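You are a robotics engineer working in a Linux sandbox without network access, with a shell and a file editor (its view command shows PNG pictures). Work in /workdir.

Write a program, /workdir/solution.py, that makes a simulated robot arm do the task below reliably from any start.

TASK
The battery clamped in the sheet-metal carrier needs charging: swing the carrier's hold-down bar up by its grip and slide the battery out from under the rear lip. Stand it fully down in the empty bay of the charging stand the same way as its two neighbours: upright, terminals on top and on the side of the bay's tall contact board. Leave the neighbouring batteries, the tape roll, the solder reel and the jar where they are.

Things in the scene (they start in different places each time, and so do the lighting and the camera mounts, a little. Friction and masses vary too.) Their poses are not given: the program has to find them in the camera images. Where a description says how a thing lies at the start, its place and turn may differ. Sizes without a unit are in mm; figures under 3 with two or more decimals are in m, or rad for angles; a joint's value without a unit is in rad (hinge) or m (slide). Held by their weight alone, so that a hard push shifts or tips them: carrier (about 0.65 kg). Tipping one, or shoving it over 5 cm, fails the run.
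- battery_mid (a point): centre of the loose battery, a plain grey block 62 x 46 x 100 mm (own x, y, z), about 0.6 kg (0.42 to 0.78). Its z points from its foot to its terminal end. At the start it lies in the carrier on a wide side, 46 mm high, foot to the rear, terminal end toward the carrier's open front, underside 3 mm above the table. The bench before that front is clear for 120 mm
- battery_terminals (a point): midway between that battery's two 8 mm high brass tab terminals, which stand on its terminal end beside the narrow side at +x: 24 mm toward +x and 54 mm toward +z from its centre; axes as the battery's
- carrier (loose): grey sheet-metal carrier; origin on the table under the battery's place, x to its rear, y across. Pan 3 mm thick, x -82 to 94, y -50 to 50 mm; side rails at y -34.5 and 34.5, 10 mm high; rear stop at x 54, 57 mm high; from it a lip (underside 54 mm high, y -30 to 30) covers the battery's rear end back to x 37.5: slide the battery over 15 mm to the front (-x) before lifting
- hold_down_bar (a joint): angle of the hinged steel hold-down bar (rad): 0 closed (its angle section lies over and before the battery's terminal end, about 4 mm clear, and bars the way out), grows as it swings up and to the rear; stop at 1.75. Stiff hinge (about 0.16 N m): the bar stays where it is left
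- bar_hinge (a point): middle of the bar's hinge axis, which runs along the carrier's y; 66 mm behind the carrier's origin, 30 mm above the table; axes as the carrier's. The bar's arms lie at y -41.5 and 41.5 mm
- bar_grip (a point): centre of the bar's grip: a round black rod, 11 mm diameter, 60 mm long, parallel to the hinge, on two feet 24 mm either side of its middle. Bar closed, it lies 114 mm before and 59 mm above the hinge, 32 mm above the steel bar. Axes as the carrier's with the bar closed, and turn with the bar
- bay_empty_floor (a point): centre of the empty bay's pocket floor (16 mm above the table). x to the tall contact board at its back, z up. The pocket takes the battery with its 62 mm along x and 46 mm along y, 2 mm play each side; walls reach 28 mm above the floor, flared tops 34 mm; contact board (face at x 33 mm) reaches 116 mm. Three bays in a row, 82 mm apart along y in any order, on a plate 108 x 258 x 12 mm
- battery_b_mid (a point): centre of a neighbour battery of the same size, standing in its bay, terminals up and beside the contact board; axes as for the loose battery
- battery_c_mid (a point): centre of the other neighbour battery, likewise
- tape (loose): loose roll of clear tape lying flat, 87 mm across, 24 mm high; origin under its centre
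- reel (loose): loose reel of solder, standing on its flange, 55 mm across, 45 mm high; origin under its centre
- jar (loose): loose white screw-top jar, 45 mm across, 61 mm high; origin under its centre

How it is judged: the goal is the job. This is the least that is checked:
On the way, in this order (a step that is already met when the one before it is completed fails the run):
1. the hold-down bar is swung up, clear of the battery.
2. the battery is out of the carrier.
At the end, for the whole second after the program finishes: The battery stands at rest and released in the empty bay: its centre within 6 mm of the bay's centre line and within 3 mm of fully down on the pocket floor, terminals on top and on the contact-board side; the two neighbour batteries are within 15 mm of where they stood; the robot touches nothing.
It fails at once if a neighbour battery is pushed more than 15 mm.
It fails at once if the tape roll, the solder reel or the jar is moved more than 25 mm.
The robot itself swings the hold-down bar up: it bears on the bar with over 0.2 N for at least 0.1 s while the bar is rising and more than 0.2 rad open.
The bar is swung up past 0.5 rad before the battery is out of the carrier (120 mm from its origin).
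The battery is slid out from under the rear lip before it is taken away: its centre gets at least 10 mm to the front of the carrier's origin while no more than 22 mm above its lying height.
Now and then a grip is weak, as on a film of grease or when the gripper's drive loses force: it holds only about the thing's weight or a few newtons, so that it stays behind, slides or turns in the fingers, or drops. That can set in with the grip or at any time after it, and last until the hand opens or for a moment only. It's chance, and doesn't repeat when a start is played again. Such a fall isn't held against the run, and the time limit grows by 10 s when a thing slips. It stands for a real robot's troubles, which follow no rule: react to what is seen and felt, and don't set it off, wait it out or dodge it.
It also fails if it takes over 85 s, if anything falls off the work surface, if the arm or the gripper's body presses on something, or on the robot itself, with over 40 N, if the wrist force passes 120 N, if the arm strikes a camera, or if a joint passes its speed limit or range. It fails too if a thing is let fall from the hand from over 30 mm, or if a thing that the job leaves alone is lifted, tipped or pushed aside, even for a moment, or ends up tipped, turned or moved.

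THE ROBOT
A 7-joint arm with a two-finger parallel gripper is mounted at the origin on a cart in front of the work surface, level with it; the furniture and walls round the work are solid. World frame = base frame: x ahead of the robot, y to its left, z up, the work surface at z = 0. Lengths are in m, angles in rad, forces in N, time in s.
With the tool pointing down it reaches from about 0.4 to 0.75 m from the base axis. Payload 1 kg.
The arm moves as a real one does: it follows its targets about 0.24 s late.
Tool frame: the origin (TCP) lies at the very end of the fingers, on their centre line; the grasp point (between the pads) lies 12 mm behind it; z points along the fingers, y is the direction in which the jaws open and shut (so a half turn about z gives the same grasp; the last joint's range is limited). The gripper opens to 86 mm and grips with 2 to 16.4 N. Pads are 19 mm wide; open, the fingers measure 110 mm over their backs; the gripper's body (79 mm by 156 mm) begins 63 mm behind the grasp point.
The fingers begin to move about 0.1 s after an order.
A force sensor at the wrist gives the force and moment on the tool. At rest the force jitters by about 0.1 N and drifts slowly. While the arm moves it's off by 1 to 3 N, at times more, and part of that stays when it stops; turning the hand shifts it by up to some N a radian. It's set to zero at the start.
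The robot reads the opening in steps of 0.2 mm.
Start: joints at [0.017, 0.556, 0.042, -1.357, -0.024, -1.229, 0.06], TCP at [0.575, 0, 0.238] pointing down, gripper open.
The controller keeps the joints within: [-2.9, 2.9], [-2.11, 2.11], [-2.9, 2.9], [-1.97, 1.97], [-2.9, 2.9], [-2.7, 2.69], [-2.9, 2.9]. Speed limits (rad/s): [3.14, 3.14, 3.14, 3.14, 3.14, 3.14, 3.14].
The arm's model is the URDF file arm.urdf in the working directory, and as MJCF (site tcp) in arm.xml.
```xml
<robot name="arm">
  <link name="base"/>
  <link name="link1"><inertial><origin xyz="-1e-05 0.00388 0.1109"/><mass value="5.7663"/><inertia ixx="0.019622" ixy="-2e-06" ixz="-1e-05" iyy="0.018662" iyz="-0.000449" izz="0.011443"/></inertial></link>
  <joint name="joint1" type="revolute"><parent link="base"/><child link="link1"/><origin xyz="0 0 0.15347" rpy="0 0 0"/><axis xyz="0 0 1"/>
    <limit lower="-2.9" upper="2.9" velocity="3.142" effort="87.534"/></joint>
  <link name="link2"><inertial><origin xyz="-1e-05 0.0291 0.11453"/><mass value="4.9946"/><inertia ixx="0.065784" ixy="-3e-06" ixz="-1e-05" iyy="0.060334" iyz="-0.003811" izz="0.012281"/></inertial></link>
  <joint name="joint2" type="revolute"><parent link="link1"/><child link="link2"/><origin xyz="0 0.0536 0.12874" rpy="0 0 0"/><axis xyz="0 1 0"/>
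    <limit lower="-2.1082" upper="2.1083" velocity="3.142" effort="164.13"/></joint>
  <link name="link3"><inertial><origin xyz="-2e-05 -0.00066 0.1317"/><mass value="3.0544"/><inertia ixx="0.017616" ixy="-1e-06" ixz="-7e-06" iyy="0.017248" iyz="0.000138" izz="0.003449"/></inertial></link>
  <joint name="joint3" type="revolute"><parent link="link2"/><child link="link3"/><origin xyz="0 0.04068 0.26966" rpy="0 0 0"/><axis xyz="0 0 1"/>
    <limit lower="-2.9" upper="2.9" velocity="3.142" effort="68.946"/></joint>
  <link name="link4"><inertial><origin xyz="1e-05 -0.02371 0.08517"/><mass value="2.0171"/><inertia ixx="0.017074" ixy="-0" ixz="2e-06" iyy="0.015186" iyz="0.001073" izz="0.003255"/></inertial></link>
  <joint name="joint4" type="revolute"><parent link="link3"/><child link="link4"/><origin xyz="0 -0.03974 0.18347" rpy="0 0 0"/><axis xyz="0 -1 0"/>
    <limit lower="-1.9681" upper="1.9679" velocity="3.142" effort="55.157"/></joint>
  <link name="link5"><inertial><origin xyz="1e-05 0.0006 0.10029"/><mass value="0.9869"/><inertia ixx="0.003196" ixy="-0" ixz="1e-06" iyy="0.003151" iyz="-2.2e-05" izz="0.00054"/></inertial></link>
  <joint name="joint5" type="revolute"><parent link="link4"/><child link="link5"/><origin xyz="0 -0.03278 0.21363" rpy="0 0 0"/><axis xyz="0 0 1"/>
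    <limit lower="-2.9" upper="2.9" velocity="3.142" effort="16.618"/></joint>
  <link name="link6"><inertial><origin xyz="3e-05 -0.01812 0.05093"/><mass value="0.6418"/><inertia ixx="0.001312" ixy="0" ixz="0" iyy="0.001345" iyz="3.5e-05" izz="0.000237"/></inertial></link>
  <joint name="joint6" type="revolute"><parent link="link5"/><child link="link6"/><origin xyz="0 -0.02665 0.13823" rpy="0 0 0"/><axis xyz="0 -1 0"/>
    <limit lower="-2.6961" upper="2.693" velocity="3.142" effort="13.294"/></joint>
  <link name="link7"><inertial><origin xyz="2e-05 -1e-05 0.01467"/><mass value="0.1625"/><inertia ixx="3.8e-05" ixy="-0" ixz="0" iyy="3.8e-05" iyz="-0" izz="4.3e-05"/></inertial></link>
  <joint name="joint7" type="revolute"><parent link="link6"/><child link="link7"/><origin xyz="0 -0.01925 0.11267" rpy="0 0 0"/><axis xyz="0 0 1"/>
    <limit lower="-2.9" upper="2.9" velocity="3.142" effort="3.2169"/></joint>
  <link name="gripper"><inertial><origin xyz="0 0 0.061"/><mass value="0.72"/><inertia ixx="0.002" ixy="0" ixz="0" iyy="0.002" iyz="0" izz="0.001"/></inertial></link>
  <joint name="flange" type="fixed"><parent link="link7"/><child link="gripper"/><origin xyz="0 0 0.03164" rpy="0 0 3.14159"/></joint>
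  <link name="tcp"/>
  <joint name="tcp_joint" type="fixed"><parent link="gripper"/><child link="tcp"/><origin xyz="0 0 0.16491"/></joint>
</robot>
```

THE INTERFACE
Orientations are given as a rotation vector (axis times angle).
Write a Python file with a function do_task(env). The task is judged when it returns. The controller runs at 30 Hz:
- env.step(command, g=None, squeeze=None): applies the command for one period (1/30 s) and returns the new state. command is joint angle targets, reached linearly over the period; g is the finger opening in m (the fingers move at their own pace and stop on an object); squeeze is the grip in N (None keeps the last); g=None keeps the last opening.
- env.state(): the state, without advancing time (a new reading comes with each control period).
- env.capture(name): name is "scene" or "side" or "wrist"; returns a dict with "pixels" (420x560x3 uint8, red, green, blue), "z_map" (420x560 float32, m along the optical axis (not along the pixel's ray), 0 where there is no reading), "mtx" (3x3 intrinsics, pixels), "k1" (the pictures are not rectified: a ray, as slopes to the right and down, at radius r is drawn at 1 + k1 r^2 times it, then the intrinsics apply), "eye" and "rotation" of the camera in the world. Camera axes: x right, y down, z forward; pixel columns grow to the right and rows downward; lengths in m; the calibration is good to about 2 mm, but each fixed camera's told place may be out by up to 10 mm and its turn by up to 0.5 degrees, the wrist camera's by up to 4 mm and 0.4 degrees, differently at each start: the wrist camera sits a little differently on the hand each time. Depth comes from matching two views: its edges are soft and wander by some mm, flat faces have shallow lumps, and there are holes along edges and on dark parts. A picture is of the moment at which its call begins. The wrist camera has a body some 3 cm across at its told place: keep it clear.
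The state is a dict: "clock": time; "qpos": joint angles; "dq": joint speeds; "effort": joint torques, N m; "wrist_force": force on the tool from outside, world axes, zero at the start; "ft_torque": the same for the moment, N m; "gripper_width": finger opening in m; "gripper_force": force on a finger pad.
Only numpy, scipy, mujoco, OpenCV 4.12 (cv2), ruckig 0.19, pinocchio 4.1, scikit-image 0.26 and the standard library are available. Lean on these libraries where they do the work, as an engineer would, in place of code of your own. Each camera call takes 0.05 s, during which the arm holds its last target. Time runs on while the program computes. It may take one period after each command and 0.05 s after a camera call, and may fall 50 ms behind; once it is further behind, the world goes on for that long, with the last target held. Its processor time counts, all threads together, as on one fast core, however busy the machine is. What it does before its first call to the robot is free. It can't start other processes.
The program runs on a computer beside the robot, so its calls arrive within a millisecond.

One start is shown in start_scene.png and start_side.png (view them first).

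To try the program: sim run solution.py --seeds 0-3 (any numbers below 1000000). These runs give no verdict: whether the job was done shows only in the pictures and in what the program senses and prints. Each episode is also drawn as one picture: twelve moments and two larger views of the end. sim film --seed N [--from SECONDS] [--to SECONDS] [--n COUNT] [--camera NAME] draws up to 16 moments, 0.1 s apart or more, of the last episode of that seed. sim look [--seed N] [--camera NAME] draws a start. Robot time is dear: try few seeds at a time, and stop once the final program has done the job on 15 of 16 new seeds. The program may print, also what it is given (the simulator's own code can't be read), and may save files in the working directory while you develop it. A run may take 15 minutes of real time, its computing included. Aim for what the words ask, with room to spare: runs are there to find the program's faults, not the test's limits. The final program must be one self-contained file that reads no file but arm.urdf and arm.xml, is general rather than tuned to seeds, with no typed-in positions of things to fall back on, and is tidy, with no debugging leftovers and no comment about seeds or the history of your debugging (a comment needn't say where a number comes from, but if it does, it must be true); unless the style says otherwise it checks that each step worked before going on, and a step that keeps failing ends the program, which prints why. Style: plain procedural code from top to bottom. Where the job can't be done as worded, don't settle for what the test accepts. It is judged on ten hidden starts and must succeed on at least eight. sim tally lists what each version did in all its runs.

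View /workdir/start_scene.png

View /workdir/start_side.png

```bash
cd /workdir; ls -la; cat arm.xml; sim --help; nproc; python3 -V
```

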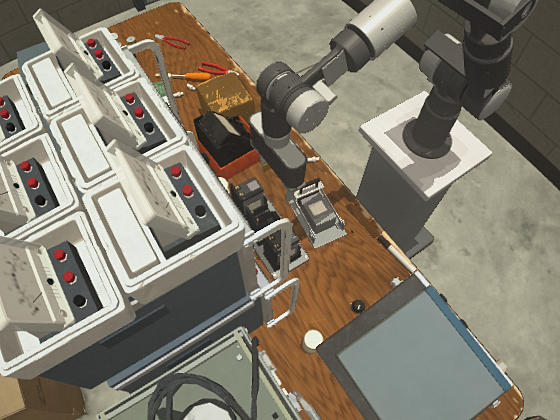

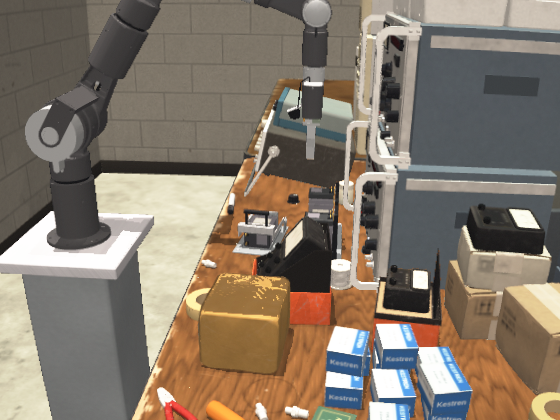

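```text
total 756
drwxr-xr-x  3 agent agent   4096 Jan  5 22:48 .
drwxr-xr-x 23 root  root    4096 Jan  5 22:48 ..
-rw-r--r--  1 agent agent   3485 Jan  1  1970 arm.urdf
-rw-r--r--  1 agent agent   2420 Jan  1  1970 arm.xml
drwxr-xr-x  2 agent agent   4096 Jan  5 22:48 pics
-rw-r--r--  1 agent agent 436418 Jan  1  1970 start_scene.png
-rw-r--r--  1 agent agent 314528 Jan  1  1970 start_side.png
<mujoco model="arm">
  <compiler angle="radian" eulerseq="XYZ"/>
  <worldbody>
    <body name="link1" pos="0 0 0.15347" euler="0 0 0">
      <joint name="joint1" axis="0 0 1" range="-2.9 2.9" armature="1.2"/>
      <inertial pos="-1e-05 0.00388 0.1109" mass="5.7663" fullinertia="0.019622 0.018662 0.011443 -2e-06 -1e-05 -0.000449"/>
      <body name="link2" pos="0 0.0536 0.12874" euler="0 0 0">
        <joint name="joint2" axis="0 1 0" range="-2.1082 2.1083" armature="2.99"/>
        <inertial pos="-1e-05 0.0291 0.11453" mass="4.9946" fullinertia="0.065784 0.060334 0.012281 -3e-06 -1e-05 -0.003811"/>
        <body name="link3" pos="0 0.04068 0.26966" euler="0 0 0">
          <joint name="joint3" axis="0 0 1" range="-2.9 2.9" armature="0.602"/>
          <inertial pos="-2e-05 -0.00066 0.1317" mass="3.0544" fullinertia="0.017616 0.017248 0.003449 -1e-06 -7e-06 0.000138"/>
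          <body name="link4" pos="0 -0.03974 0.18347" euler="0 0 0">
            <joint name="joint4" axis="0 -1 0" range="-1.9681 1.9679" armature="0.567"/>
            <inertial pos="1e-05 -0.02371 0.08517" mass="2.0171" fullinertia="0.017074 0.015186 0.003255 -0 2e-06 0.001073"/>
            <body name="link5" pos="0 -0.03278 0.21363" euler="0 0 0">
              <joint name="joint5" axis="0 0 1" range="-2.9 2.9" armature="0.107"/>
              <inertial pos="1e-05 0.0006 0.10029" mass="0.9869" fullinertia="0.003196 0.003151 0.00054 -0 1e-06 -2.2e-05"/>
              <body name="link6" pos="0 -0.02665 0.13823" euler="0 0 0">
                <joint name="joint6" axis="0 -1 0" range="-2.6961 2.693" armature="0.075"/>
                <inertial pos="3e-05 -0.01812 0.05093" mass="0.6418" fullinertia="0.001312 0.001345 0.000237 0 0 3.5e-05"/>
                <body name="link7" pos="0 -0.01925 0.11267" euler="0 0 0">
                  <joint name="joint7" axis="0 0 1" range="-2.9 2.9" armature="0.00458"/>
                  <inertial pos="2e-05 -1e-05 0.01467" mass="0.1625" fullinertia="3.8e-05 3.8e-05 4.3e-05 -0 0 -0"/>
                  <body name="gripper" pos="0 0 0.03164" euler="0 0 3.14159">
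                    <inertial pos="0 0 0.061" mass="0.72" diaginertia="0.002 0.002 0.001"/>
                    <site name="tcp" pos="0 0 0.16491"/>
                  </body>
                </body>
              </body>
            </body>
          </body>
        </body>
      </body>
    </body>
  </worldbody>
</mujoco>usage: sim [-h] {run,look,film,tally} ...

positional arguments:
  {run,look,film,tally}

options:
  -h, --help            show this help message and exit
4
Python 3.13.15
```

```bash
cd /workdir; for c in run look film tally; do sim $c --help; done; sim look --seed 1; sim look --seed 2 --camera wrist; ls pics
```

```text
usage: sim run [-h] [--seeds SEEDS] [--film] program

positional arguments:
  program

options:
  -h, --help     show this help message and exit
  --seeds SEEDS
  --film
usage: sim look [-h] [--seed SEED] [--camera CAMERA]

options:
  -h, --help       show this help message and exit
  --seed SEED
  --camera CAMERA
usage: sim film [-h] [--seed SEED] [--from START] [--to STOP] [--n N]
                [--camera CAMERA]

options:
  -h, --help       show this help message and exit
  --seed SEED
  --from START
  --to STOP
  --n N
  --camera CAMERA
usage: sim tally [-h] [program]

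positional arguments:
  program

options:
  -h, --help  show this help message and exit
picture: /workdir/pics/look_1.png
picture: /workdir/pics/look_2.png
look_1.png
look_2.png
```

View /workdir/pics/look_1.png

View /workdir/pics/look_2.png

```bash
cd /workdir; mkdir -p dev; cat > dev/cap0.py <<'E'
import numpy as np, pickle, time
def do_task(env):
    d={n:env.capture(n) for n in ("scene","side","wrist")}
    d['state']=env.state()
    for n in ("scene","side","wrist"):
        print(n,{k:np.round(v,4).tolist() for k,v in d[n].items() if k not in('pixels','z_map')})
    print(d['state'])
    pickle.dump(d,open('/workdir/dev/start_%d.pkl'%int(abs(d['scene']['eye'][0])*1e6),'wb'))
E
sim run dev/cap0.py --seeds 0-5; ls -ltr dev
```

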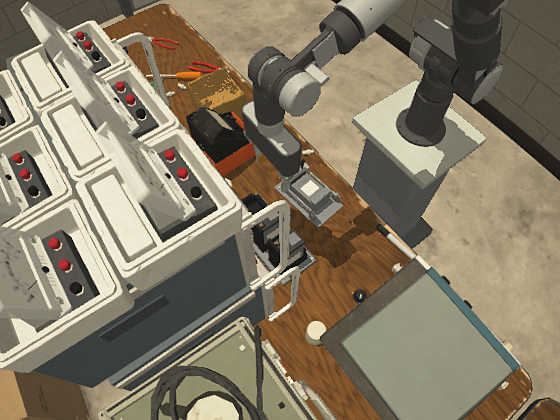

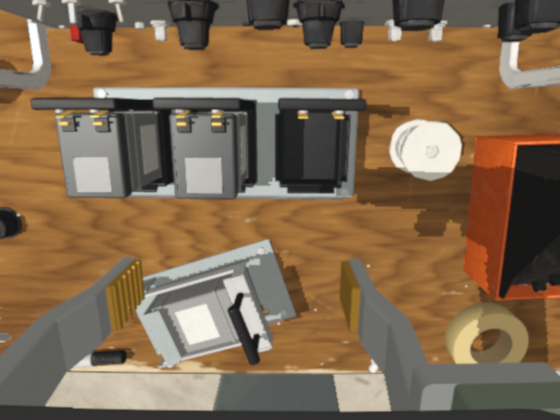

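```text
seed 0: ran (1.45 s)
  peaks (forces smoothed over 0.04 s; joint_speed as a share of its limit): {'wrist_N': 0.87, 'joint_speed': 0.01}
  printed:
    scene {'mtx': [[413.1247, 0.0, 281.6902], [0.0, 413.1247, 204.7006], [0.0, 0.0, 1.0]], 'k1': -0.127, 'eye': [0.849, 0.4014, 0.9889], 'rotation': [-0.9721, -2.6972, 0.7537]}
    side {'mtx': [[572.4512, 0.0, 291.567], [0.0, 572.4512, 208.8961], [0.0, 0.0, 1.0]], 'k1': -0.1412, 'eye': [0.5535, -1.273, 0.5795], 'rotation': [-1.946, -0.0012, 0.0348]}
    wrist {'mtx': [[364.7642, 0.0, 284.2359], [0.0, 364.7642, 208.3828], [0.0, 0.0, 1.0]], 'k1': -0.0373, 'eye': [0.6426, -0.0182, 0.3772], 'rotation': [2.0838, -2.0798, -0.2784]}
    {'clock': 0.15, 'qpos': array([ 0.01665928,  0.56597614,  0.0436617 , -1.35713815, -0.02156539,
           -1.22912097,  0.06030561]), 'dq': array([-0.00079233,  0.01751964,  0.00556506, -0.00771057,  0.00478375,
            0.01000485,  0.00021861]), 'effort': array([-7.11520109e-02, -2.98523662e+01, -1.77072179e+00,  1.23201078e+01,
           -6.29624804e-01, -3.93833116e-02,  2.03541199e-03]), 'wrist_force': array([0.42279134, 0.19191732, 0.69573402]), 'ft_torque': array([ 3.64536906e-03, -1.71523047e-02,  3.20822868e-05]), 'gripper_force': 0.0, 'gripper_width': 0.085575}
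seed 1: ran (1.45 s)
  peaks (forces smoothed over 0.04 s; joint_speed as a share of its limit): {'wrist_N': 0.87, 'joint_speed': 0.01}
  printed:
    scene {'mtx': [[413.1247, 0.0, 281.6902], [0.0, 413.1247, 204.7006], [0.0, 0.0, 1.0]], 'k1': -0.127, 'eye': [0.8669, 0.421, 0.9877], 'rotation': [-0.907, -2.7454, 0.7243]}
    side {'mtx': [[572.4512, 0.0, 291.567], [0.0, 572.4512, 208.8961], [0.0, 0.0, 1.0]], 'k1': -0.1412, 'eye': [0.5712, -1.2685, 0.6032], 'rotation': [-1.9805, -0.0247, 0.0331]}
    wrist {'mtx': [[364.7642, 0.0, 284.2359], [0.0, 364.7642, 208.3828], [0.0, 0.0, 1.0]], 'k1': -0.0373, 'eye': [0.6426, -0.0182, 0.3772], 'rotation': [2.0838, -2.0798, -0.2784]}
    {'clock': 0.15, 'qpos': array([ 0.0166342 ,  0.56595276,  0.04366617, -1.35715107, -0.02155681,
           -1.22911141,  0.06030246]), 'dq': array([-0.00015848,  0.01662489,  0.00560656, -0.00763244,  0.00518829,
            0.01059781,  0.00080583]), 'effort': array([-6.93757907e-02, -2.98539073e+01, -1.77935842e+00,  1.23191799e+01,
           -6.39225984e-01, -2.52927314e-02,  5.76858598e-03]), 'wrist_force': array([0.01966798, 0.4702413 , 0.82738248]), 'ft_torque': array([-0.00609307, -0.02291644, -0.00409984]), 'gripper_force': 0.0, 'gripper_width': 0.085575}
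seed 2: ran (1.45 s)
  peaks (forces smoothed over 0.04 s; joint_speed as a share of its limit): {'wrist_N': 0.87, 'joint_speed': 0.01}
  printed:
    scene {'mtx': [[413.1247, 0.0, 281.6902], [0.0, 413.1247, 204.7006], [0.0, 0.0, 1.0]], 'k1': -0.127, 'eye': [0.8431, 0.4044, 0.9935], 'rotation': [-0.8996, -2.7379, 0.73]}
    side {'mtx': [[572.4512, 0.0, 291.567], [0.0, 572.4512, 208.8961], [0.0, 0.0, 1.0]], 'k1': -0.1412, 'eye': [0.5774, -1.2711, 0.599], 'rotation': [-1.9442, -0.0144, 0.0282]}
    wrist {'mtx': [[364.7642, 0.0, 284.2359], [0.0, 364.7642, 208.3828], [0.0, 0.0, 1.0]], 'k1': -0.0373, 'eye': [0.6426, -0.0182, 0.3772], 'rotation': [2.0838, -2.0798, -0.2784]}
    {'clock': 0.15, 'qpos': array([ 0.01666255,  0.56596003,  0.04368032, -1.35716499, -0.02154656,
           -1.22912501,  0.06032221]), 'dq': array([-0.00118474,  0.0180025 ,  0.00615405, -0.00734971,  0.00421368,
            0.01052739, -0.00036228]), 'effort': array([-7.09030072e-02, -2.98535100e+01, -1.77497338e+00,  1.23177050e+01,
           -6.45211378e-01, -2.83700284e-02, -2.26078444e-03]), 'wrist_force': array([-0.01492367,  0.05366312,  0.47998198]), 'ft_torque': array([ 0.00270477, -0.02584913, -0.00596822]), 'gripper_force': 0.0, 'gripper_width': 0.085575}
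seed 3: ran (1.45 s)
  peaks (forces smoothed over 0.04 s; joint_speed as a share of its limit): {'wrist_N': 0.87, 'joint_speed': 0.01}
  printed:
    scene {'mtx': [[413.1247, 0.0, 281.6902], [0.0, 413.1247, 204.7006], [0.0, 0.0, 1.0]], 'k1': -0.127, 'eye': [0.8539, 0.4169, 0.9981], 'rotation': [-0.921, -2.7238, 0.7332]}
    side {'mtx': [[572.4512, 0.0, 291.567], [0.0, 572.4512, 208.8961], [0.0, 0.0, 1.0]], 'k1': -0.1412, 'eye': [0.553, -1.2717, 0.5964], 'rotation': [-1.9679, -0.0394, -0.0123]}
    wrist {'mtx': [[364.7642, 0.0, 284.2359], [0.0, 364.7642, 208.3828], [0.0, 0.0, 1.0]], 'k1': -0.0373, 'eye': [0.6426, -0.0182, 0.3772], 'rotation': [2.0838, -2.0798, -0.2784]}
    {'clock': 0.15, 'qpos': array([ 0.01666634,  0.56600681,  0.04367094, -1.35716957, -0.02155408,
           -1.22914252,  0.06029999]), 'dq': array([-0.00071729,  0.01729653,  0.00609128, -0.00731882,  0.00532324,
            0.01077085,  0.00087876]), 'effort': array([-7.07371473e-02, -2.98572682e+01, -1.77444855e+00,  1.23196459e+01,
           -6.35559297e-01, -4.16077467e-02, -8.43706852e-03]), 'wrist_force': array([ 0.02661014, -0.06167351,  0.85233352]), 'ft_torque': array([-0.00674927, -0.01849956, -0.00341756]), 'gripper_force': 0.0, 'gripper_width': 0.085575}
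seed 4: ran (1.45 s)
  peaks (forces smoothed over 0.04 s; joint_speed as a share of its limit): {'wrist_N': 0.87, 'joint_speed': 0.01}
  printed:
    scene {'mtx': [[413.1247, 0.0, 281.6902], [0.0, 413.1247, 204.7006], [0.0, 0.0, 1.0]], 'k1': -0.127, 'eye': [0.86, 0.4265, 1.013], 'rotation': [-0.878, -2.7445, 0.7432]}
    side {'mtx': [[572.4512, 0.0, 291.567], [0.0, 572.4512, 208.8961], [0.0, 0.0, 1.0]], 'k1': -0.1412, 'eye': [0.56, -1.2686, 0.6039], 'rotation': [-1.9582, -0.0405, 0.0001]}
    wrist {'mtx': [[364.7642, 0.0, 284.2359], [0.0, 364.7642, 208.3828], [0.0, 0.0, 1.0]], 'k1': -0.0373, 'eye': [0.6426, -0.0182, 0.3772], 'rotation': [2.0838, -2.0798, -0.2784]}
    {'clock': 0.15, 'qpos': array([ 0.01664368,  0.56597069,  0.04368714, -1.3571209 , -0.02157043,
           -1.22914412,  0.06029812]), 'dq': array([-3.81634032e-05,  1.73955916e-02,  6.37749094e-03, -7.83910915e-03,
            4.62260642e-03,  1.13176485e-02,  3.81371824e-04]), 'effort': array([-7.04820371e-02, -2.98624502e+01, -1.78055518e+00,  1.23178608e+01,
           -6.36097860e-01, -2.93069467e-02, -3.19138141e-03]), 'wrist_force': array([ 0.77755646, -0.39387969,  1.1755281 ]), 'ft_torque': array([-0.00337427, -0.03118995, -0.00276812]), 'gripper_force': 0.0, 'gripper_width': 0.085575}
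seed 5: ran (1.45 s)
  peaks (forces smoothed over 0.04 s; joint_speed as a share of its limit): {'wrist_N': 0.87, 'joint_speed': 0.01}
  printed:
    scene {'mtx': [[413.1247, 0.0, 281.6902], [0.0, 413.1247, 204.7006], [0.0, 0.0, 1.0]], 'k1': -0.127, 'eye': [0.8578, 0.4316, 0.9885], 'rotation': [-0.8855, -2.7459, 0.7642]}
    side {'mtx': [[572.4512, 0.0, 291.567], [0.0, 572.4512, 208.8961], [0.0, 0.0, 1.0]], 'k1': -0.1412, 'eye': [0.5799, -1.2791, 0.5913], 'rotation': [-1.9461, -0.0295, 0.0453]}
    wrist {'mtx': [[364.7642, 0.0, 284.2359], [0.0, 364.7642, 208.3828], [0.0, 0.0, 1.0]], 'k1': -0.0373, 'eye': [0.6426, -0.0182, 0.3772], 'rotation': [2.0838, -2.0798, -0.2784]}
    {'clock': 0.15, 'qpos': array([ 0.01665224,  0.56598837,  0.0436571 , -1.3571465 , -0.02152237,
           -1.22911053,  0.06028586]), 'dq': array([-3.14107771e-05,  1.67336136e-02,  5.96090616e-03, -7.16577164e-03,
            4.27673060e-03,  1.01717179e-02,  5.56275674e-04]), 'effort': array([-6.79879671e-02, -2.98477135e+01, -1.77869517e+00,  1.23176702e+01,
           -6.40257254e-01, -3.47085038e-02,  8.16027829e-04]), 'wrist_force': array([ 0.48455471, -0.3866936 ,  0.76115666]), 'ft_torque': array([-0.01651679, -0.02255264,  0.00675218]), 'gripper_force': 0.0, 'gripper_width': 0.085575}
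6 run
total 28972
-rw-r--r-- 1 agent agent     389 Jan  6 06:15 cap0.py
-rw-r--r-- 1 agent agent 4940933 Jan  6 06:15 start_843085.pkl
-rw-r--r-- 1 agent agent 4940933 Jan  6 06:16 start_866933.pkl
-rw-r--r-- 1 agent agent 4940933 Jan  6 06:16 start_849032.pkl
-rw-r--r-- 1 agent agent 4940933 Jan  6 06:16 start_853940.pkl
-rw-r--r-- 1 agent agent 4940933 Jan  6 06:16 start_857843.pkl
-rw-r--r-- 1 agent agent 4940933 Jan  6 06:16 start_860000.pkl
```

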